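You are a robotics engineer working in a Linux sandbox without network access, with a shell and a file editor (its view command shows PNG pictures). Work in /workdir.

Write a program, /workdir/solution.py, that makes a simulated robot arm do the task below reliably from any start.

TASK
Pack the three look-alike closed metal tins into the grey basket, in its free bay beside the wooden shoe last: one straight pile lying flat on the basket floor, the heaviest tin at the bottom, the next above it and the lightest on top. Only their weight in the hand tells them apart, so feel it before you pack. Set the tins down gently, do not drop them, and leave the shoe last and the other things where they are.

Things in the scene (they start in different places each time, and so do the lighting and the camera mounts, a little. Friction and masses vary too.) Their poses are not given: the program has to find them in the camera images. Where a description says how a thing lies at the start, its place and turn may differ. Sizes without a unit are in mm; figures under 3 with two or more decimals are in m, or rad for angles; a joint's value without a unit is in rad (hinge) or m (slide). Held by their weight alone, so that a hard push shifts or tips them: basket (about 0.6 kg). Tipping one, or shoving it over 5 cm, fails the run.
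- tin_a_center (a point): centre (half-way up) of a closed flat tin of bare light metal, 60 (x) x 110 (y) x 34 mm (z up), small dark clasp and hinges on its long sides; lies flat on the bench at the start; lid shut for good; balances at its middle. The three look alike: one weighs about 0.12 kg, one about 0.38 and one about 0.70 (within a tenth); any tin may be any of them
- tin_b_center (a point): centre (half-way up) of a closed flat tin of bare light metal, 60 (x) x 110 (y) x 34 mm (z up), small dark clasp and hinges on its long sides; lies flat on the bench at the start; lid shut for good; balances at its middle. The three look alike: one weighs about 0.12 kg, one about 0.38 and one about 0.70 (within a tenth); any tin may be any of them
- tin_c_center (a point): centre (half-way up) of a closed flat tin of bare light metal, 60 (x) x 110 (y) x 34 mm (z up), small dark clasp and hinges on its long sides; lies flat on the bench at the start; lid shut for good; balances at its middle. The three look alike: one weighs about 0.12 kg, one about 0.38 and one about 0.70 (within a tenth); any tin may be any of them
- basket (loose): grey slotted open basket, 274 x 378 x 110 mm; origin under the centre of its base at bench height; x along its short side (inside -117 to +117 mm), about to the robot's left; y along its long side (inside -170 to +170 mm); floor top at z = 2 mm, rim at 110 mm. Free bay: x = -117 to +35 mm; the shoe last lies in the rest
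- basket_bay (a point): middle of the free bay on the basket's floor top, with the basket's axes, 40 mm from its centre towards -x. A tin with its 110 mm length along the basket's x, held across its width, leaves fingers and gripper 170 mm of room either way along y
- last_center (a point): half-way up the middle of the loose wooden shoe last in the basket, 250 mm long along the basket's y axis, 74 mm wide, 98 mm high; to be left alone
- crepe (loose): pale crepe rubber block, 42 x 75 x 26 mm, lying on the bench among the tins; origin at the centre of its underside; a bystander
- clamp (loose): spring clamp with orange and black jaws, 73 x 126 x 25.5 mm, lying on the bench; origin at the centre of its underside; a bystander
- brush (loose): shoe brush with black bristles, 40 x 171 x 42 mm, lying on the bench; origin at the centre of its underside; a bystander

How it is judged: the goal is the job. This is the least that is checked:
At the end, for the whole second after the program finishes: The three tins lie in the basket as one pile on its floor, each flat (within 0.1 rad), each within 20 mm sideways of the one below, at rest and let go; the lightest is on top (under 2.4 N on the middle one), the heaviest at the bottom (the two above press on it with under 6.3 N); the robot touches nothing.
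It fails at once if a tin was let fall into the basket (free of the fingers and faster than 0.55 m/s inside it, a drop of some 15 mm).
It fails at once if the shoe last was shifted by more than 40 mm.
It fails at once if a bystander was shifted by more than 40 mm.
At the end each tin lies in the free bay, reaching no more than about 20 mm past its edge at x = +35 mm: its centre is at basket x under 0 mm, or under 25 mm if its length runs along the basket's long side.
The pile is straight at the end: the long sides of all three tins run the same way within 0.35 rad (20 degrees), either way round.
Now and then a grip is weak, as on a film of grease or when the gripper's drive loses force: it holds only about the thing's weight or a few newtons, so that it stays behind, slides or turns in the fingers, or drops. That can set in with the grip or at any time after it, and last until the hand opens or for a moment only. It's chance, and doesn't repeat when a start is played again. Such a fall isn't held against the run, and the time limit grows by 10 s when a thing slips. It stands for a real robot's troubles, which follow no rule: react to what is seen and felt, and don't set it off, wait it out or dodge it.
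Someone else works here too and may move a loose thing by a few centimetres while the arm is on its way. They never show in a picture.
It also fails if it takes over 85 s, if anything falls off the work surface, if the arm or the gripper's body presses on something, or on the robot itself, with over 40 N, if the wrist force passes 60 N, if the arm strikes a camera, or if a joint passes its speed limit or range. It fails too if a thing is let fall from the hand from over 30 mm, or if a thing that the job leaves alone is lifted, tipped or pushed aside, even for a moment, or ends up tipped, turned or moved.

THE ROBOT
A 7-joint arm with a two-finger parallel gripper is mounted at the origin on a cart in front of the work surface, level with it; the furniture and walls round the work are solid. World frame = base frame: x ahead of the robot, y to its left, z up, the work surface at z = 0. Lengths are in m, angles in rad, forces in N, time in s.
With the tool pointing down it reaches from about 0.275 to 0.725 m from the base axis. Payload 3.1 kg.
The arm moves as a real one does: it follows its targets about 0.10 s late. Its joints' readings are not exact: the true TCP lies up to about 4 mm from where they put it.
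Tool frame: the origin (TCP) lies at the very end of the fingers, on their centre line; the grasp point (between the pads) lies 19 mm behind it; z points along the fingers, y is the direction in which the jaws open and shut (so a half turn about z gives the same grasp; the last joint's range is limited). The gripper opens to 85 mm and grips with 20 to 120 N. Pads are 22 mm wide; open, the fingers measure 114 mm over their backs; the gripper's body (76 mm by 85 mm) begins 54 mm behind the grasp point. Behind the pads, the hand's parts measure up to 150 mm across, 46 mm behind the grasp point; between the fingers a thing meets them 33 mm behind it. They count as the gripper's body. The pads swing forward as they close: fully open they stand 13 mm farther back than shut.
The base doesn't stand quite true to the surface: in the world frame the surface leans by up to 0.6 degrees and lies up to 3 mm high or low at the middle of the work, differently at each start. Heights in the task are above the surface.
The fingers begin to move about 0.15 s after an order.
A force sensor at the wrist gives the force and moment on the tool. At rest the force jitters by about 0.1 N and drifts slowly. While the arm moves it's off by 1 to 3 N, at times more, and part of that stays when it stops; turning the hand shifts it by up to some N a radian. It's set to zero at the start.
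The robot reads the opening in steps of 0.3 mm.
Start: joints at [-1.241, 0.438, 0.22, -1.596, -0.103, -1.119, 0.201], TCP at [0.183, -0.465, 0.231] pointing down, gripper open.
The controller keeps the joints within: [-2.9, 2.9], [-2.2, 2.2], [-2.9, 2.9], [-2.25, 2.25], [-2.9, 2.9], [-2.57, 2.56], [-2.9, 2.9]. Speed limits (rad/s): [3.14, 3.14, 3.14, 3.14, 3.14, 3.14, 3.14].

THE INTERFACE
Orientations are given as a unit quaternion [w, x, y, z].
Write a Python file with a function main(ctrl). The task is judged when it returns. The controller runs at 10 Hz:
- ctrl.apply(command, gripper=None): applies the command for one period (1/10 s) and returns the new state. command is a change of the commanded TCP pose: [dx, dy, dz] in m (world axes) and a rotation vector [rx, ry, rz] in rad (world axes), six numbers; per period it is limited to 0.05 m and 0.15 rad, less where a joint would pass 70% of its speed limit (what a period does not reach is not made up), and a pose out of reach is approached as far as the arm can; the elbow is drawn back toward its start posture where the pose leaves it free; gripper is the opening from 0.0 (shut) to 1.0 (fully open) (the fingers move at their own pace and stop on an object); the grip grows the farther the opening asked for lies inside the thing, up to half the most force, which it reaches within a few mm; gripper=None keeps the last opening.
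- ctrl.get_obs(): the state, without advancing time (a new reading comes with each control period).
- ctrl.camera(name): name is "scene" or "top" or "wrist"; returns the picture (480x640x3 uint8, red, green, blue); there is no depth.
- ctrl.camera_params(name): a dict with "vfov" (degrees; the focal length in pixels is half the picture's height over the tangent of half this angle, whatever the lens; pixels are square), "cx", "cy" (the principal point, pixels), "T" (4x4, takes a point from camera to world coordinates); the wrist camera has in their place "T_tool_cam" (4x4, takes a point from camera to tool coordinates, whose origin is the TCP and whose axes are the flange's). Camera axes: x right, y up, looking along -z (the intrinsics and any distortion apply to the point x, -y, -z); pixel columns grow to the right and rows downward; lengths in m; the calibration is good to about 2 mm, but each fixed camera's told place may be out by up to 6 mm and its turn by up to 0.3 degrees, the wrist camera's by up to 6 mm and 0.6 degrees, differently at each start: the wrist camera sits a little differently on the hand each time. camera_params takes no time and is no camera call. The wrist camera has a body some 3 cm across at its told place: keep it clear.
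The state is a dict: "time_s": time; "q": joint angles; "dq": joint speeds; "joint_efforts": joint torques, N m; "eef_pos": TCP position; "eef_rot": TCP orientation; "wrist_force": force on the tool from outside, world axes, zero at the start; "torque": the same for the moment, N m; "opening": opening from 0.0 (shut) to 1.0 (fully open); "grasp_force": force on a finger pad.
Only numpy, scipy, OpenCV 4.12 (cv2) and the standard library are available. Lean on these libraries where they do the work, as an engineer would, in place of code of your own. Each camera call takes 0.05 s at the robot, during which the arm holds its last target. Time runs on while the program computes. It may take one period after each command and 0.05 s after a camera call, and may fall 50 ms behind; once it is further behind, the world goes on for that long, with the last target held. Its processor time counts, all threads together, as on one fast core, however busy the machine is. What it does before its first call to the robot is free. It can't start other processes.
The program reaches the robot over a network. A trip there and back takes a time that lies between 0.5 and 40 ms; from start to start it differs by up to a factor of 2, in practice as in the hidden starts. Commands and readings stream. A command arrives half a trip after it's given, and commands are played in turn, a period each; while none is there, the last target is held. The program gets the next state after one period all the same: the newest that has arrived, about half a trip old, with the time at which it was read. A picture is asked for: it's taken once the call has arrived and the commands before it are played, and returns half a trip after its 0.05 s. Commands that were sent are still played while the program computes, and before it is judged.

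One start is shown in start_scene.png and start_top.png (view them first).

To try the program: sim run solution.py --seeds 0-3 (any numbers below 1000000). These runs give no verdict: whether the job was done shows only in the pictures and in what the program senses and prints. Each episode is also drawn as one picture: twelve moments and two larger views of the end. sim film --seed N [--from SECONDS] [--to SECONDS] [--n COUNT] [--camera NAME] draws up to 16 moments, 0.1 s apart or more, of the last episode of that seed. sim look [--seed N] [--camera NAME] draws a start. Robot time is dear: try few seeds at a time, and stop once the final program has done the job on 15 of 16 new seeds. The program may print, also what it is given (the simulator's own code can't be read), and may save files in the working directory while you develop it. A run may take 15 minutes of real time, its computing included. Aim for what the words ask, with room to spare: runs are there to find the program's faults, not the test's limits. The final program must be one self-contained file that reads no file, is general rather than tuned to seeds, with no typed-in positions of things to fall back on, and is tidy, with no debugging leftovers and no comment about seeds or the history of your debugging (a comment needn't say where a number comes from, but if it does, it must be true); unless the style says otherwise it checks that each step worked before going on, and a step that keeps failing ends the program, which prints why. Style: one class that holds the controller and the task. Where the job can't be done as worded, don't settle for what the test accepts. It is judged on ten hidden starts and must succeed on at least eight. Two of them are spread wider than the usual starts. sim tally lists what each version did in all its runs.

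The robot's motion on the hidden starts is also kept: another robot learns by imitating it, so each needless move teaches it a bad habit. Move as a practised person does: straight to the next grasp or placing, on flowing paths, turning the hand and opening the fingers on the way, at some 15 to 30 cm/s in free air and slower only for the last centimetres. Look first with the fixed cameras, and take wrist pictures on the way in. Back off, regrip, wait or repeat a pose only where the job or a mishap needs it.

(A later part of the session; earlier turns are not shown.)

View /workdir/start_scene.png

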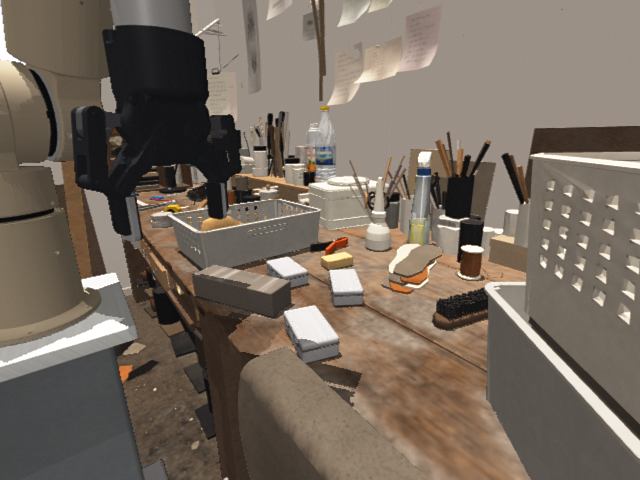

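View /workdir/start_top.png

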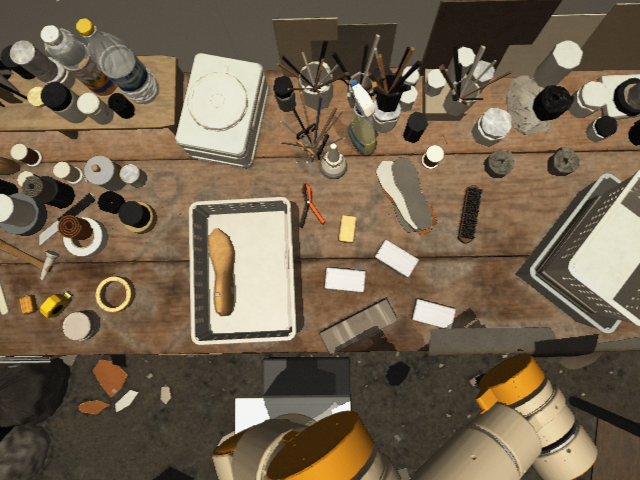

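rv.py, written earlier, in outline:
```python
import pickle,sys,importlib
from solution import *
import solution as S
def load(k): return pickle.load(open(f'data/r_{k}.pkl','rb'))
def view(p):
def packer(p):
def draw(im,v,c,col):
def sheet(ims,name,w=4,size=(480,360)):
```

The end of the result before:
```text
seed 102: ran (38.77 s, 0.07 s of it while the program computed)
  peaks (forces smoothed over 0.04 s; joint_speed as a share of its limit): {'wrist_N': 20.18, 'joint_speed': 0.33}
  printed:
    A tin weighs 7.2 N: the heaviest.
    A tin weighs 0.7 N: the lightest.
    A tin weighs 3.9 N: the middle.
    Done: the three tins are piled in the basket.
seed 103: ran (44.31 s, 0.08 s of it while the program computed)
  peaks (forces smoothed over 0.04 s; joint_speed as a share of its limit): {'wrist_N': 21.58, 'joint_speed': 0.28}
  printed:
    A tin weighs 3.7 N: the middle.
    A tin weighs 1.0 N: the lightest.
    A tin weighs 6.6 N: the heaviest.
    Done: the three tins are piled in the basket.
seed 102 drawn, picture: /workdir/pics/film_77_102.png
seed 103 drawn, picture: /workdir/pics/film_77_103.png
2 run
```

```bash
cd /workdir && sim run solution.py --seeds 200-207 2>&1 | grep -v drawn | cut -c1-140
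```

```text
seed 200: ran (41.73 s, 0.08 s of it while the program computed)
  peaks (forces smoothed over 0.04 s; joint_speed as a share of its limit): {'wrist_N': 17.98, 'joint_speed': 0.32}
  printed:
    A tin weighs 3.9 N: the middle.
    A tin weighs 1.2 N: the lightest.
    A tin weighs 6.4 N: the heaviest.
    Done: the three tins are piled in the basket.
seed 201: ran (38.57 s, 0.08 s of it while the program computed)
  peaks (forces smoothed over 0.04 s; joint_speed as a share of its limit): {'wrist_N': 13.62, 'joint_speed': 0.34}
  printed:
    A tin weighs 3.7 N: the middle.
    A tin weighs 7.0 N: the heaviest.
    A tin weighs 1.0 N: the lightest.
    Done: the three tins are piled in the basket.
seed 202: ran (46.54 s, 0.77 s of it while the program computed)
  peaks (forces smoothed over 0.04 s; joint_speed as a share of its limit): {'wrist_N': 33.7, 'joint_speed': 0.45}
  printed:
    A tin weighs 6.8 N: the heaviest.
    A tin weighs 1.9 N: the lightest.
    A tin weighs 3.4 N: the middle.
    Done: the three tins are piled in the basket.
seed 203: ran (40.05 s, 0.08 s of it while the program computed)
  peaks (forces smoothed over 0.04 s; joint_speed as a share of its limit): {'wrist_N': 23.48, 'joint_speed': 0.37}
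  printed:
    A tin weighs 7.4 N: the heaviest.
    A tin weighs 1.1 N: the lightest.
    A tin weighs 4.0 N: the middle.
    Done: the three tins are piled in the basket.
seed 204: ran (38.53 s, 0.08 s of it while the program computed)
  peaks (forces smoothed over 0.04 s; joint_speed as a share of its limit): {'wrist_N': 17.46, 'joint_speed': 0.4}
  printed:
    A tin weighs 3.9 N: the middle.
    A tin weighs 7.2 N: the heaviest.
    A tin weighs 0.9 N: the lightest.
    Done: the three tins are piled in the basket.
seed 205: ran (38.66 s, 0.08 s of it while the program computed)
  peaks (forces smoothed over 0.04 s; joint_speed as a share of its limit): {'wrist_N': 21.65, 'joint_speed': 0.41}
  printed:
    A tin weighs 7.3 N: the heaviest.
    A tin weighs 1.1 N: the lightest.
    A tin weighs 3.9 N: the middle.
    Done: the three tins are piled in the basket.
seed 206: ran (40.08 s, 0.08 s of it while the program computed)
  peaks (forces smoothed over 0.04 s; joint_speed as a share of its limit): {'wrist_N': 19.35, 'joint_speed': 0.45}
  printed:
    A tin weighs 1.2 N: the lightest.
    A tin weighs 7.1 N: the heaviest.
    A tin weighs 3.7 N: the middle.
    Done: the three tins are piled in the basket.
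seed 207: ran (38.36 s, 0.13 s of it while the program computed)
  peaks (forces smoothed over 0.04 s; joint_speed as a share of its limit): {'wrist_N': 29.57, 'joint_speed': 0.42}
  printed:
    A tin weighs 6.7 N: the heaviest.
    A tin weighs 0.9 N: the lightest.
    A tin weighs 3.7 N: the middle.
    Done: the three tins are piled in the basket.
8 run
```

View /workdir/pics/film_79_202.png

```bash
cd /workdir && ls -t pics | head -12
```

```text
The path /workdir/pics/film_79_202.png does not exist. Please provide a valid path.
```

```text
film_85_207.png
film_85_206.png
film_85_205.png
film_85_204.png
film_85_203.png
film_85_202.png
film_85_201.png
film_85_200.png
film_77_103.png
film_77_102.png
b.png
a.png
```

View /workdir/pics/film_85_202.png

```bash
cd /workdir && cat solution.py devtail.py > dev.py && sim run dev.py --seeds 202 2>&1 | grep -v drawn | cut -c1-170
```

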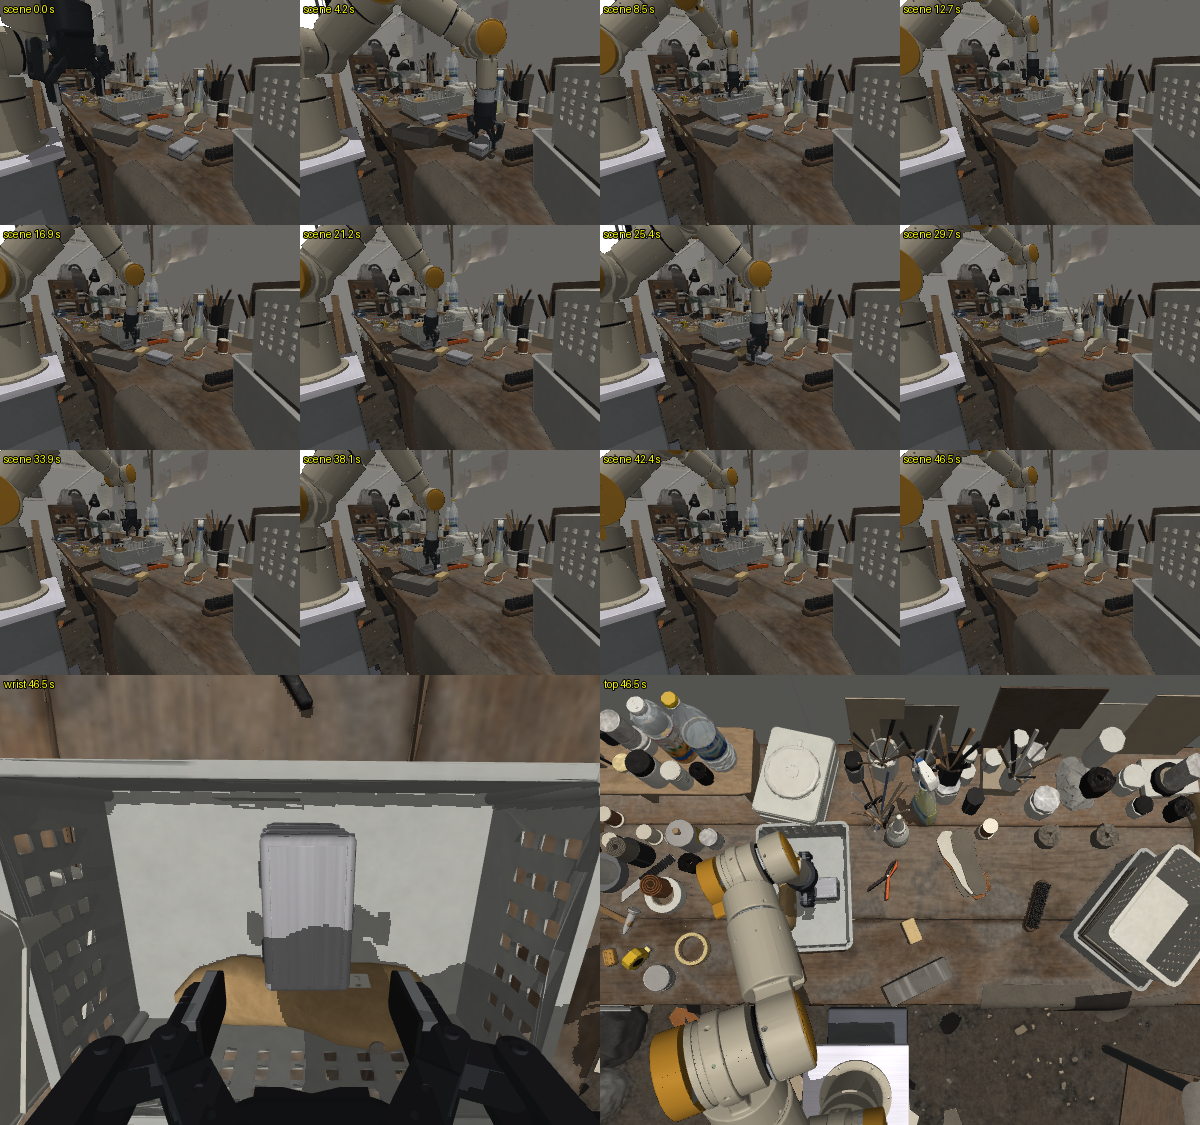

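```text
seed 202: ran (47.23 s, 0.86 s of it while the program computed)
  peaks (forces smoothed over 0.04 s; joint_speed as a share of its limit): {'wrist_N': 33.69, 'joint_speed': 0.45}
  printed:
    A tin weighs 6.8 N: the heaviest.
      [11.0] set down dz -2.1 peak 4
      [12.1] piled, in basket [-38.6  -0.7 -93.1   3.3]
      [14.5] grasp shifted [  0.    0.9  -4.4   0.    0.  200. ] room -12.4 blocked 0.00 0.015
    A tin weighs 1.7 N: the lightest.
      [21.8] set down dz 0.1 peak 17
    A tin weighs 3.4 N: the middle.
      [32.3] set down dz -1.6 peak 4
      [33.2] piled, in basket [  -32.4     1.2   -60.7 -3135. ]
      [35.6] grasp shifted [  0.    0.9  -4.5   0.    0.  200. ] room -10.9 blocked 0.00 0.015
      [42.5] hold True [  0.5   0.3  14.4   2.1 -12.3   0. ] was [-0.3  3.8  2.1]
      [44.7] set down dz 1.5 peak 14
      [45.9] piled, in basket [  -32.9     1.3   -25.3 -3132.2]
    Done: the three tins are piled in the basket.
    key 7580 mount [ 3.3 -2.4  2. ]
1 run
```

```bash
cd /workdir && python3 rv.py 7580 14 22.5 t | cut -c1-150 | awk 'NR>14'; python3 rv.py 7580 36.5 44.9 t | cut -c1-150; python3 rv.py 7580 0 44; python3 - <<'E'
from rv import *
log,pics=load(7580); p=pics[3]
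for t in p['tins']: print(compose(inverse(p['basket']),t)*1e3)
E
```

View /workdir/pics/a.png

```text
15.70 pick     [500.4 -47.9  37. ] e [-0.6 -0.6  0.9] F [-0.7  0.1 -0.3] T [-17.4   1.6   0.3] op 74.9/75 gf 0
15.80 pick     [500.4 -47.7  36.2] e [-0.4 -0.7  1. ] F [-0.4  0.1  0.1] T [-17.2   0.8  -0.8] op 74.9/75 gf 0
15.90 pick     [500.4 -47.5  35.1] e [-0.5 -0.8  1.5] F [-0.4 -0.1 -0.1] T [-16.3   1.    0.3] op 74.9/75 gf 0
16.00 pick     [500.4 -47.2  33.6] e [-0.2 -0.9  2.2] F [-0.5 -0.1  0.3] T [-16.9   1.2  -1.1] op 74.9/75 gf 0
16.10 pick     [500.4 -46.9  32.2] e [-0.1 -0.9  2.4] F [-0.5 -0.2  0.1] T [-18.1   0.1  -0.4] op 74.9/75 gf 0
16.20 pick     [500.4 -46.6  30.7] e [-0.4 -0.9  2.2] F [-0.2  0.   0.1] T [-17.    1.8   0.1] op 74.9/75 gf 0
16.30 pick     [500.4 -46.3  29.2] e [-0.4 -0.8  2.1] F [-0.3  0.3 -0.4] T [-16.1   0.2  -0.9] op 74.9/75 gf 0
16.40 pick     [500.4 -46.   27.8] e [-0.4 -0.8  2. ] F [-0.4  0.2  0.1] T [-15.9   0.7  -0.1] op 74.9/75 gf 0
16.50 pick     [500.3 -45.7  26.3] e [-0.4 -0.8  2. ] F [-0.6  0.  -0.1] T [-17.4   1.5  -1.3] op 74.9/75 gf 0
16.60 pick     [500.3 -45.4  24.8] e [-0.4 -0.8  2. ] F [-0.7 -0.3  0. ] T [-18.3   1.4   0.6] op 74.9/75 gf 0
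16.70 pick     [500.3 -45.1  23.3] e [-0.4 -0.8  2. ] F [-0.3  0.  -0.1] T [-19.    1.4   0.9] op 74.9/75 gf 0
16.80 pick     [500.3 -44.8  21.9] e [-0.4 -0.8  2. ] F [-0.5 -0.2  0.1] T [-19.   1.   0.] op 74.9/75 gf 0
16.90 pick     [500.3 -44.5  20.4] e [-0.4 -0.8  2. ] F [-0.2 -0.1  0.1] T [-17.    1.1  -0.9] op 74.9/75 gf 0
17.00 pick     [500.3 -44.2  18.9] e [-0.4 -0.8  2. ] F [-0.7  0.2 -0.1] T [-16.8   0.7  -0.1] op 74.9/75 gf 0
17.10 pick     [500.3 -43.9  17.5] e [-0.4 -0.8  2. ] F [-0.7  0.2  0.1] T [-16.9   1.2   0.6] op 74.9/75 gf 0
17.20 pick     [500.3 -43.6  16. ] e [-0.4 -0.8  2. ] F [-0.3 -0.5 -0.1] T [-17.    2.   -0.2] op 74.9/75 gf 0
17.30 pick     [500.3 -43.3  14.5] e [-0.4 -0.8  2. ] F [-0.1 -0.5 -0.2] T [-17.1   1.2  -0.9] op 74.9/75 gf 0
17.40 pick     [500.3 -43.   13.1] e [-0.4 -0.8  2. ] F [-0.4 -0.5 -0. ] T [-17.7   0.2  -1.3] op 74.9/75 gf 0
17.50 pick     [500.3 -42.7  11.6] e [-0.4 -0.8  2. ] F [-0.3 -0.4 -0.1] T [-17.    0.6  -0.6] op 74.9/75 gf 0
17.60 pick     [500.3 -42.5  10.2] e [-0.4 -0.8  2. ] F [-0.6 -0.3 -0.1] T [-18.7  -0.2  -1. ] op 74.9/75 gf 0
17.70 pick     [500.3 -42.2   9. ] e [-0.4 -0.9  1.7] F [-0.2 -0.6 -0.1] T [-23.3   0.5  -0.5] op 74.9/75 gf 0
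17.80 pick     [500.3 -42.1   8.3] e [-0.4 -0.9  1.2] F [-0.2 -0.8  0.1] T [-29.9   0.5   0.5] op 74.9/75 gf 0
17.90 pick     [500.3 -42.    8. ] e [-0.4 -0.8  0.7] F [-0.4 -1.3  0.4] T [-34.3  -1.3   0.8] op 74.9/75 gf 0
18.00 pick     [500.3 -42.    7.9] e [-0.4 -0.8  0.4] F [-0.5 -1.5  0.4] T [-37.6  -1.5   0.6] op 74.9/64 gf 0
18.10 pick     [500.3 -42.    7.9] e [-0.5 -0.6  0.2] F [-0.6 -0.2 -0. ] T [-17.8   0.1  -0.4] op 73.6/61 gf 0
18.20 pick     [500.3 -42.    7.9] e [-0.7  0.1 -0. ] F [-0.6 -0.1  8.7] T [-5.1 -1.8 -1.8] op 62.7/59 gf 7
18.30 pick     [500.3 -42.    8.5] e [-0.1 -0.3 -0.1] F [-3.6  2.4 30.8] T [117.7  69.3  15.8] op 60.6/56 gf 59
18.40 pick     [500.3 -42.    9.1] e [ 0.3 -0.6 -0.5] F [-1.9  1.5 22.3] T [63.7 26.6  4.9] op 60.4/46 gf 64
18.50 pick     [500.3 -42.    9.1] e [ 0.3 -0.6 -0.6] F [-2.2  0.5 29.4] T [65.  41.  10.1] op 60.4/46 gf 65
18.60 weigh    [500.3 -42.    9.3] e [ 0.3 -0.6 -0.8] F [-2.   0.5 32. ] T [76.4 39.7  9.3] op 60.4/46 gf 65
18.70 weigh    [500.3 -42.   10.6] e [ 0.3 -0.6 -2.1] F [-2.2  0.4 33.6] T [80.2 42.9 11.7] op 60.4/46 gf 66
18.80 weigh    [500.3 -42.   13.3] e [ 0.3 -0.5 -4.7] F [ 0.2 -1.  14.7] T [-11.5 -11.7   1.2] op 60.4/46 gf 63
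18.90 weigh    [500.3 -42.   17.1] e [-0.8  0.1 -7.9] F [-0.5  0.  -2. ] T [-22.    2.8   1.3] op 60.4/46 gf 63
19.00 weigh    [500.3 -42.   20.9] e [-1.8  0.3 -7.7] F [-0.3  0.2 -1.9] T [-20.7   5.8   0.6] op 60.4/46 gf 63
19.10 weigh    [500.3 -42.   23.7] e [-0.7 -0.1 -4.9] F [-0.4 -0.4 -1.1] T [-20.1   1.8  -0.8] op 60.4/46 gf 63
19.20 weigh    [500.3 -42.   24.9] e [-0.  -0.5 -2. ] F [-0.5 -0.  -1.3] T [-20.8   2.8   1.2] op 60.4/46 gf 63
19.30 weigh    [500.3 -42.   25.1] e [ 0.2 -0.5 -0.2] F [-0.2  0.2 -1.1] T [-20.9  -1.4  -0.5] op 60.4/46 gf 63
19.40 weigh    [500.3 -42.   25.1] e [-0.4 -0.4  0. ] F [-0.2 -0.2 -1.2] T [-20.9   3.5  -0.4] op 60.4/46 gf 63
19.50 weigh    [500.3 -42.   25.1] e [-0.6 -0.4 -0. ] F [-0.5 -0.1 -1.4] T [-23.    1.5   0.5] op 60.4/46 gf 63
19.60 weigh    [500.3 -42.   25.1] e [-0.6 -0.4  0. ] F [-0.5 -0.  -1.4] T [-22.1   1.4  -1.5] op 60.4/46 gf 63
19.70 weigh    [500.3 -42.   25.1] e [-0.6 -0.4  0.1] F [-0.7 -0.1 -1.2] T [-22.1   0.8  -0. ] op 60.4/46 gf 63
19.88 set_down [500.3 -42.   24.7] e [-0.6 -0.4  0.7] F [-0.4 -0.2 -1.1] T [-21.9   1.5  -0.3] op 60.4/46 gf 63
19.98 set_down [500.4 -42.   22.4] e [-0.8 -0.4  2.8] F [-0.2  0.  -1.3] T [-20.4   2.9   0.1] op 60.4/46 gf 63
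20.08 set_down [500.5 -42.1  19. ] e [-1.  -0.5  6.1] F [-0.9 -0.  -1.2] T [-19.9   6.8   0.4] op 60.4/46 gf 63
20.18 set_down [500.6 -42.1  16.7] e [ 0.9 -1.   6.8] F [ 0.2 -0.5 -0.9] T [-23.4  -6.3  -1.1] op 60.4/46 gf 63
20.28 set_down [500.6 -42.1  15.6] e [ 0.  -0.7  3.8] F [-0.4 -0.3 -1.6] T [-22.9   1.1   0. ] op 60.4/46 gf 63
20.38 set_down [500.6 -42.1  14.9] e [-0.7 -0.5  1.9] F [-0.5 -0.1 -1.2] T [-22.4   1.9  -0.5] op 60.4/46 gf 63
20.48 set_down [500.6 -42.1  14.2] e [-0.5 -0.5  1.6] F [-0.2 -0.2 -0.8] T [-22.1   2.1  -0.3] op 60.4/46 gf 63
20.58 set_down [500.6 -42.1  13.5] e [-0.3 -0.5  1.5] F [-0.6  0.1 -1.1] T [-21.4   1.   -0.6] op 60.4/46 gf 63
20.68 set_down [500.6 -42.1  12.8] e [-0.4 -0.5  1.4] F [-0.5 -0.3 -1.1] T [-21.1   1.8  -1. ] op 60.4/46 gf 63
20.78 set_down [500.6 -42.1  12.1] e [-0.4 -0.5  1.3] F [-0.8 -0.  -1.2] T [-22.    2.1  -0.3] op 60.4/46 gf 63
20.88 set_down [500.6 -42.1  11.4] e [-0.4 -0.5  1.2] F [-0.5  0.1 -1.2] T [-21.3   1.4  -0.6] op 60.4/46 gf 63
20.98 set_down [500.6 -42.1  10.7] e [-0.4 -0.5  1.2] F [-0.2 -0.4 -1.5] T [-21.6   1.6  -0.5] op 60.4/46 gf 63
21.08 set_down [500.6 -42.1  10. ] e [-0.4 -0.5  1.1] F [-0.2 -0.1 -1.1] T [-21.7   1.3  -0.3] op 60.4/46 gf 63
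21.18 set_down [500.6 -42.1   9.3] e [-0.4 -0.5  1.1] F [-0.3  0.2 -1.1] T [-22.5   0.4  -1.6] op 60.4/46 gf 63
21.28 set_down [500.6 -42.1   8.6] e [-0.4 -0.5  1.1] F [-0.3  0.2 -1.3] T [-21.8   2.9  -0.2] op 60.4/46 gf 63
21.38 set_down [500.6 -42.1   7.9] e [-0.4 -0.5  1.1] F [-0.2  0.3 -1.2] T [-22.7   1.1  -0.4] op 60.4/46 gf 63
21.48 set_down [500.6 -42.1   7.2] e [-0.3 -0.5  1.6] F [-2.  1. 11.] T [13.5 40.5  4.3] op 60.4/46 gf 66
21.58 set_down [500.6 -42.1   9.3] e [-0.1 -0.6 -0.6] F [-3.5  1.5 17. ] T [38.2 59.9  7.7] op 60.4/75 gf 67
21.68 set_down [500.6 -42.1   9.3] e [ 0.3 -0.7 -0.7] F [ 1.9 -0.7 -0.8] T [-25.3 -22.2  -4.9] op 61.7/75 gf 23
21.78 set_down [500.6 -42.1   9.3] e [-0.7 -0.3 -1.2] F [-1.  -1.1 -0.4] T [-46.3   2.3   4.9] op 74.4/75 gf 0
21.88 pick     [500.6 -42.1   9.8] e [-1.  -0.6 -2. ] F [-0.5 -1.1 -0.5] T [-35.4   0.5  -0.8] op 74.9/75 gf 0
21.98 pick     [500.6 -42.1  13.6] e [-0.6 -0.5 -5.6] F [-0.5 -2.  -0.6] T [-48.7   2.4   4.1] op 74.9/75 gf 0
22.08 pick     [500.6 -42.1  22.6] e [ -1.4  -0.6 -11.8] F [-0.3 -2.9 -1.5] T [-59.4  -2.2   2.5] op 74.9/75 gf 0
22.18 pick     [500.6 -42.1  36.8] e [ -1.5  -1.1 -17.4] F [-0.4 -1.7 -1.3] T [-58.1  -1.6   2.3] op 74.9/75 gf 0
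22.28 pick     [500.6 -42.1  54.3] e [ -2.   -1.3 -21. ] F [-0.4 -2.6 -1.5] T [-59.7  -2.6   1.9] op 74.9/75 gf 0
22.38 pick     [500.6 -42.1  72.3] e [ -3.6  -0.2 -22.2] F [-1.1  0.5 -1.1] T [-14.2   2.   -0.5] op 74.9/75 gf 0
22.48 pick     [500.6 -42.1  90.3] e [ -3.5  -0.4 -22.1] F [ 0.9 -0.5 -1.1] T [-16.6   0.5  -0.1] op 74.9/75 gf 0
36.53 pick     [501.1 -50.3  41.7] e [-1.  -1.6  5.7] F [-0.5  0.5 -0.3] T [-17.6   0.2  -1. ] op 74.9/75 gf 0
36.63 pick     [501.1 -49.7  38.7] e [-1.  -1.   3.8] F [-0.1 -0.1 -0.2] T [-18.3   2.3   0.6] op 74.9/75 gf 0
36.73 pick     [501.1 -49.5  37.5] e [-0.9 -0.6  1.8] F [-0.5  0.2 -0.2] T [-16.9  -0.   -0.9] op 74.9/75 gf 0
36.83 pick     [501.1 -49.4  37. ] e [-0.7 -0.5  0.9] F [-0.5  0.1 -0.2] T [-17.1   1.5  -1.3] op 74.9/75 gf 0
36.93 pick     [501.1 -49.2  36.2] e [-0.4 -0.6  1.2] F [-0.4 -0.4 -0.1] T [-18.3   2.3  -0.8] op 74.9/75 gf 0
37.03 pick     [501.1 -49.   35.1] e [-0.2 -0.8  1.8] F [-0.4 -0.2  0.1] T [-15.8   1.4  -1. ] op 74.9/75 gf 0
37.13 pick     [501.1 -48.7  33.6] e [-0.3 -0.9  2.1] F [-0.6 -0.2  0.1] T [-17.5   1.2   0.3] op 74.9/75 gf 0
37.23 pick     [501.  -48.4  32.2] e [-0.4 -0.9  2.1] F [-0.3 -0.2  0.1] T [-16.5   0.8   0.1] op 74.9/75 gf 0
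37.33 pick     [501.  -48.1  30.7] e [-0.4 -0.8  2. ] F [-0.3  0.1 -0.2] T [-17.5   1.3  -1.5] op 74.9/75 gf 0
37.43 pick     [501.  -47.8  29.2] e [-0.4 -0.8  2. ] F [-0.4 -0.2 -0.3] T [-17.3   1.6  -0.4] op 74.9/75 gf 0
37.53 pick     [501.  -47.5  27.8] e [-0.4 -0.8  2. ] F [-0.3 -0.  -0.1] T [-17.2   1.7  -0.7] op 74.9/75 gf 0
37.63 pick     [501.  -47.2  26.3] e [-0.4 -0.8  2. ] F [-0.5  0.1  0.1] T [-19.1   0.5   0.3] op 74.9/75 gf 0
37.73 pick     [501.  -46.9  24.8] e [-0.4 -0.8  2. ] F [-0.3 -0.   0.3] T [-17.9   0.7   0.6] op 74.9/75 gf 0
37.83 pick     [501.  -46.6  23.3] e [-0.4 -0.8  2. ] F [-0.4 -0.2  0. ] T [-17.2   1.5  -0.7] op 74.9/75 gf 0
37.93 pick     [501.  -46.3  21.9] e [-0.4 -0.8  2. ] F [ 0.1 -0.  -0.2] T [-17.9   1.8   0.3] op 74.9/75 gf 0
38.03 pick     [501.  -46.   20.4] e [-0.4 -0.8  2. ] F [-0.  -0.7  0.1] T [-16.6   1.   -1.9] op 74.9/75 gf 0
38.13 pick     [501.  -45.7  18.9] e [-0.4 -0.8  2. ] F [-0.1  0.2 -0.2] T [-17.4   0.2  -1.2] op 74.9/75 gf 0
38.23 pick     [501.  -45.4  17.5] e [-0.4 -0.8  2. ] F [-0.2 -0.3  0.2] T [-17.1   1.9   0.7] op 74.9/75 gf 0
38.33 pick     [501.  -45.1  16. ] e [-0.4 -0.8  2. ] F [-0.3 -0.2 -0.3] T [-17.9   2.   -0.8] op 74.9/75 gf 0
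38.43 pick     [501.  -44.8  14.5] e [-0.4 -0.8  2. ] F [-0.1  0.3 -0.1] T [-17.5   1.5  -0.3] op 74.9/75 gf 0
38.53 pick     [501.  -44.5  13.1] e [-0.4 -0.8  2. ] F [-0.4  0.1 -0.1] T [-16.4  -0.3   0. ] op 74.9/75 gf 0
38.63 pick     [501.  -44.2  11.6] e [-0.4 -0.8  2. ] F [-0.3 -0.1 -0.2] T [-17.8   0.5   0.6] op 74.9/75 gf 0
38.73 pick     [501.  -43.9  10.2] e [-0.4 -0.8  2. ] F [-0.3 -0.   0.3] T [-18.3   1.2  -0.8] op 74.9/75 gf 0
38.83 pick     [501.  -43.7   9. ] e [-0.4 -0.7  1.7] F [-0.4 -0.1  0.2] T [-18.6   1.8  -0. ] op 74.9/75 gf 0
38.93 pick     [501.  -43.6   8.3] e [-0.5 -0.6  1.2] F [-0.3 -0.1 -0.2] T [-17.3   1.2   0.9] op 74.9/75 gf 0
39.03 pick     [501.  -43.5   8. ] e [-0.5 -0.5  0.7] F [-0.2 -0.4 -0.3] T [-18.1   1.2  -0.1] op 74.9/75 gf 0
39.13 pick     [501.  -43.5   7.9] e [-0.5 -0.4  0.4] F [-0.4 -0.1 -0.2] T [-17.7   0.9  -1. ] op 74.9/64 gf 0
39.23 pick     [501.  -43.5   7.9] e [-0.4 -0.5  0.3] F [-0.4 -0.1 -0.5] T [-19.1   1.1  -0.5] op 73.6/61 gf 0
39.33 pick     [501.  -43.5   7.9] e [-0.2 -0.4  0.4] F [-0.6 -0.2  7.8] T [15.4  0.6 -1.8] op 62.7/59 gf 6
39.43 pick     [501.  -43.5   8.5] e [ 0.5 -0.8  0.4] F [-3.6  1.9 26.1] T [97.3 65.2 16.3] op 60.6/56 gf 57
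39.53 pick     [501.  -43.5   9.1] e [ 0.9 -1.2 -0.1] F [-1.  -1.6  2.4] T [-23.6   5.7   1.5] op 59.1/46 gf 41
39.63 pick     [501.  -43.5   9.1] e [ 0.3 -0.3 -0.5] F [-0.3  0.3 -1.2] T [-21.6   2.   -0.8] op 58.9/46 gf 70
39.83 pack     [501.  -43.5   9.7] e [ 0.4 -0.4 -0.7] F [-0.3 -0.  -1. ] T [-22.4  -2.2  -1.4] op 58.9/46 gf 70
39.92 pack     [501.  -43.5  13.5] e [-0.6 -0.2 -4.5] F [-0.8 -0.5 -1.3] T [-23.   -0.1   0.5] op 58.9/46 gf 70
40.02 pack     [501.  -43.5  22.5] e [ -2.6   0.4 -12.5] F [-0.3 -0.3 -2.1] T [-22.7   3.8  -0.3] op 58.9/46 gf 70
40.12 pack     [501.  -43.5  36.7] e [ -2.8   0.1 -18.4] F [-0.1  0.2 -2.6] T [-23.7  -0.8  -0.6] op 58.9/46 gf 70
40.23 pack     [501.  -43.5  54.1] e [ -2.   -0.9 -21.2] F [-0.1  0.5 -2.3] T [-24.3  -1.2   0.2] op 58.9/46 gf 70
40.33 pack     [501.  -43.5  72.1] e [ -1.2  -0.4 -21.5] F [-0.9 -0.2 -2.1] T [-22.8   0.4   0.4] op 58.9/46 gf 70
40.42 pack     [501.  -43.5  90.1] e [ -0.7   1.1 -21.2] F [-0.1  0.  -1.7] T [-17.7   1.9   0.9] op 58.9/46 gf 70
40.52 pack     [501.  -43.4 108.1] e [ -0.8   1.  -21.1] F [-0.9 -0.8 -1.2] T [-23.7   1.4  -0.9] op 58.9/46 gf 70
40.62 pack     [501.8 -42.4 126.1] e [ -1.7  -0.1 -21. ] F [-0.4 -0.4 -1.9] T [-22.3   2.2  -0.1] op 58.9/46 gf 70
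40.73 pack     [504.5 -38.7 142.7] e [ -3.8  -3.3 -19.7] F [-1.3  0.7 -1.3] T [-16.9   4.5   0.5] op 58.9/46 gf 70
40.83 pack     [509.6 -31.9 155.3] e [ -6.1  -9.  -15.2] F [-1.6 -0.6 -0.2] T [-28.4   4.7  -0.7] op 58.9/46 gf 70
40.92 pack     [516.7 -22.5 162.4] e [ -8.1 -12.6  -8.4] F [-0.7 -1.1 -0.9] T [-20.9   6.5  -0.4] op 58.9/46 gf 70
41.02 pack     [524.5 -12.  164.8] e [ -9.5 -14.4  -2.1] F [-1.  -0.1 -0.5] T [-19.6   2.5  -0.9] op 58.9/46 gf 70
41.12 pack     [532.3  -1.6 165. ] e [-12.6 -12.8   1.5] F [-2.2 -0.4 -1.8] T [-19.1  14.3   0.8] op 58.9/46 gf 70
41.23 pack     [540.2   8.9 165. ] e [-11.2 -12.1   5.3] F [-0.2 -0.1 -0.2] T [-13.2   2.7  -0. ] op 58.9/46 gf 70
41.33 pack     [548.   19.4 165. ] e [-11.7 -12.    5.3] F [-0.8  0.3 -1.8] T [-13.5   8.6  -0.8] op 58.9/46 gf 70
41.42 pack     [555.9  29.9 165. ] e [-11.8 -11.8   4.9] F [-1.   0.1 -1.6] T [-11.9  13.   -1. ] op 58.9/46 gf 70
41.52 pack     [563.7  40.4 165. ] e [ -9.6 -11.4   5.1] F [-0.1  1.5 -1.7] T [-9.   5.3 -1.2] op 58.9/46 gf 70
41.62 pack     [571.5  50.8 165. ] e [-10.  -11.2   5. ] F [-0.8 -0.9 -1.5] T [-7.9 11.3  0.3] op 58.9/46 gf 70
41.73 pack     [579.4  61.3 165. ] e [-10.1 -10.9   4.8] F [-0.9 -0.8 -0.9] T [-5.7  9.7  0.7] op 58.9/46 gf 70
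41.83 pack     [587.2  71.8 165. ] e [-10.2 -10.7   4.7] F [-0.2  1.3 -1.5] T [-4.3  9.5 -0.4] op 58.9/46 gf 70
41.92 pack     [595.1  82.3 165. ] e [-10.3 -10.6   4.6] F [ 0.  -0.2 -2.2] T [-2.6  8.1 -0.5] op 58.9/46 gf 70
42.02 pack     [602.9  92.8 165. ] e [-10.5 -10.4   4.4] F [-0.9 -0.5 -1.5] T [-1.2  7.1 -0.6] op 58.9/46 gf 70
42.12 pack     [610.2 102.6 164.8] e [-10.1 -10.    4.5] F [ 0.3  0.9 -1.2] T [ 4.4  4.5 -0.1] op 58.9/46 gf 70
42.23 pack     [615.9 110.2 161.6] e [-8.  -9.8  7.8] F [ 0.   0.2 -0.5] T [-3.3  2.5  0.3] op 58.9/46 gf 70
42.33 pack     [619.2 114.6 153.5] e [-4.6 -5.7 13.4] F [ 0.1  0.8 -0.6] T [ 4.8 -0.1 -0.6] op 58.9/46 gf 70
42.60 set_down [620.3 116.3 143.9] e [-1.7 -2.5 12.5] F [-0.3 -0.3 -0.6] T [-2.   1.5 -0. ] op 58.9/46 gf 70
42.70 set_down [620.  116.7 134.3] e [-0.3 -1.6 16.6] F [ 0.1 -0.8 -0.7] T [-3.8  6.6  0.2] op 58.9/46 gf 70
42.80 set_down [619.8 116.8 123.8] e [ 1.2  2.2 15.2] F [-0.3 -0.3 -0.4] T [ 4.7 -3.7 -0.2] op 58.9/46 gf 70
42.90 set_down [619.8 116.8 113.1] e [-1.1  3.3 13.5] F [-0.6  0.9 -1.9] T [ 4.6  4.5 -0.1] op 58.9/46 gf 70
43.08 set_down [619.8 116.8 106.1] e [-2.3  0.5  5.4] F [-1.5 -0.4 -1.7] T [-1.  10.2 -0.3] op 58.9/46 gf 70
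43.18 set_down [619.8 116.8 102.8] e [1.  0.1 6.7] F [ 1.   0.1 -0.2] T [ 1.5 -8.5  1.6] op 58.9/46 gf 70
43.28 set_down [619.8 116.8  99.2] e [-0.6 -0.1  4.7] F [-0.1 -0.3 -2.1] T [ 2.1  3.7 -0.1] op 58.9/46 gf 70
43.38 set_down [619.8 116.8  93.6] e [-0.4 -0.3  6.6] F [ 0.  -0.1 -0.8] T [2.6 2.4 0.9] op 58.9/46 gf 70
43.48 set_down [619.8 116.8  87.1] e [ 0.2 -0.5  8.5] F [ 0.2  0.2 -0.4] T [1.9 1.7 0.8] op 58.9/46 gf 70
43.58 set_down [619.8 116.8  81.1] e [-0.3 -0.5  7.9] F [-0.4  0.  -1.4] T [2.4 1.2 0.2] op 58.9/46 gf 70
43.68 set_down [619.8 116.8  76.6] e [-0.7 -0.5  5.7] F [-0.5  0.3 -1.8] T [ 1.8 -1.2  0.7] op 58.9/46 gf 70
43.78 set_down [619.8 116.8  74.2] e [-0.8 -0.5  3.1] F [ 0.3  0.4 -1.5] T [ 1.   1.  -0.8] op 58.9/46 gf 70
43.88 set_down [619.8 116.8  72.9] e [-0.7 -0.5  1.8] F [-0.   0.4 -1. ] T [1.4 0.9 0.1] op 58.9/46 gf 70
43.98 set_down [619.8 116.8  72.2] e [-0.4 -0.5  1.4] F [-0.  -0.  -0.9] T [1.6 1.8 0. ] op 58.9/46 gf 70
44.08 set_down [619.8 116.8  71.5] e [-0.4 -0.5  1. ] F [-0.1 -0.2 -1.3] T [-0.1  1.   0.7] op 58.9/46 gf 70
44.18 set_down [619.8 116.8  70.8] e [-0.6 -0.5  0.8] F [-0.3  0.1 -1.5] T [ 2.9  0.8 -1.2] op 58.9/46 gf 70
44.28 set_down [619.8 116.8  70.1] e [-0.7 -0.5  0.6] F [-0.4 -0.4 -0.4] T [ 4.2  0.3 -0.4] op 58.9/46 gf 70
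44.38 set_down [619.8 116.8  69.4] e [-0.3 -0.6  1. ] F [-1.3 -0.6  6.5] T [31.8 16.8  4.4] op 58.9/46 gf 71
44.48 set_down [619.8 116.8  70.9] e [ 0.1 -0.7 -0.7] F [-1.9 -0.2 13.5] T [66.8 38.8  6.3] op 58.9/75 gf 72
44.58 set_down [619.8 116.8  70.9] e [ 0.4 -0.6 -1. ] F [1.  0.4 1.6] T [ 3.4 -6.8 -0.7] op 60.1/75 gf 0
44.68 set_down [619.8 116.8  70.9] e [-2.  -0.5 -3.6] F [-0.5  0.  -0.8] T [1.1 6.7 0.7] op 73.6/75 gf 0
44.78 pack     [619.8 116.8  71.4] e [-1.4 -0.6 -3.3] F [-0.7  0.3 -0.2] T [ 0.1  1.4 -0.9] op 74.9/75 gf 0
44.88 pack     [619.8 116.8  75.2] e [-0.5 -0.4 -5.3] F [-0.4 -0.5 -0.5] T [1.5 1.2 0.9] op 74.9/75 gf 0
[ -185.1   131.4   -93.  -1615.6     0.      0. ]
[-425.7  128.8  -93.   212.7    0.     0. ]
[ -584.    152.    -96.5 -1450.9     0.      0. ]
```

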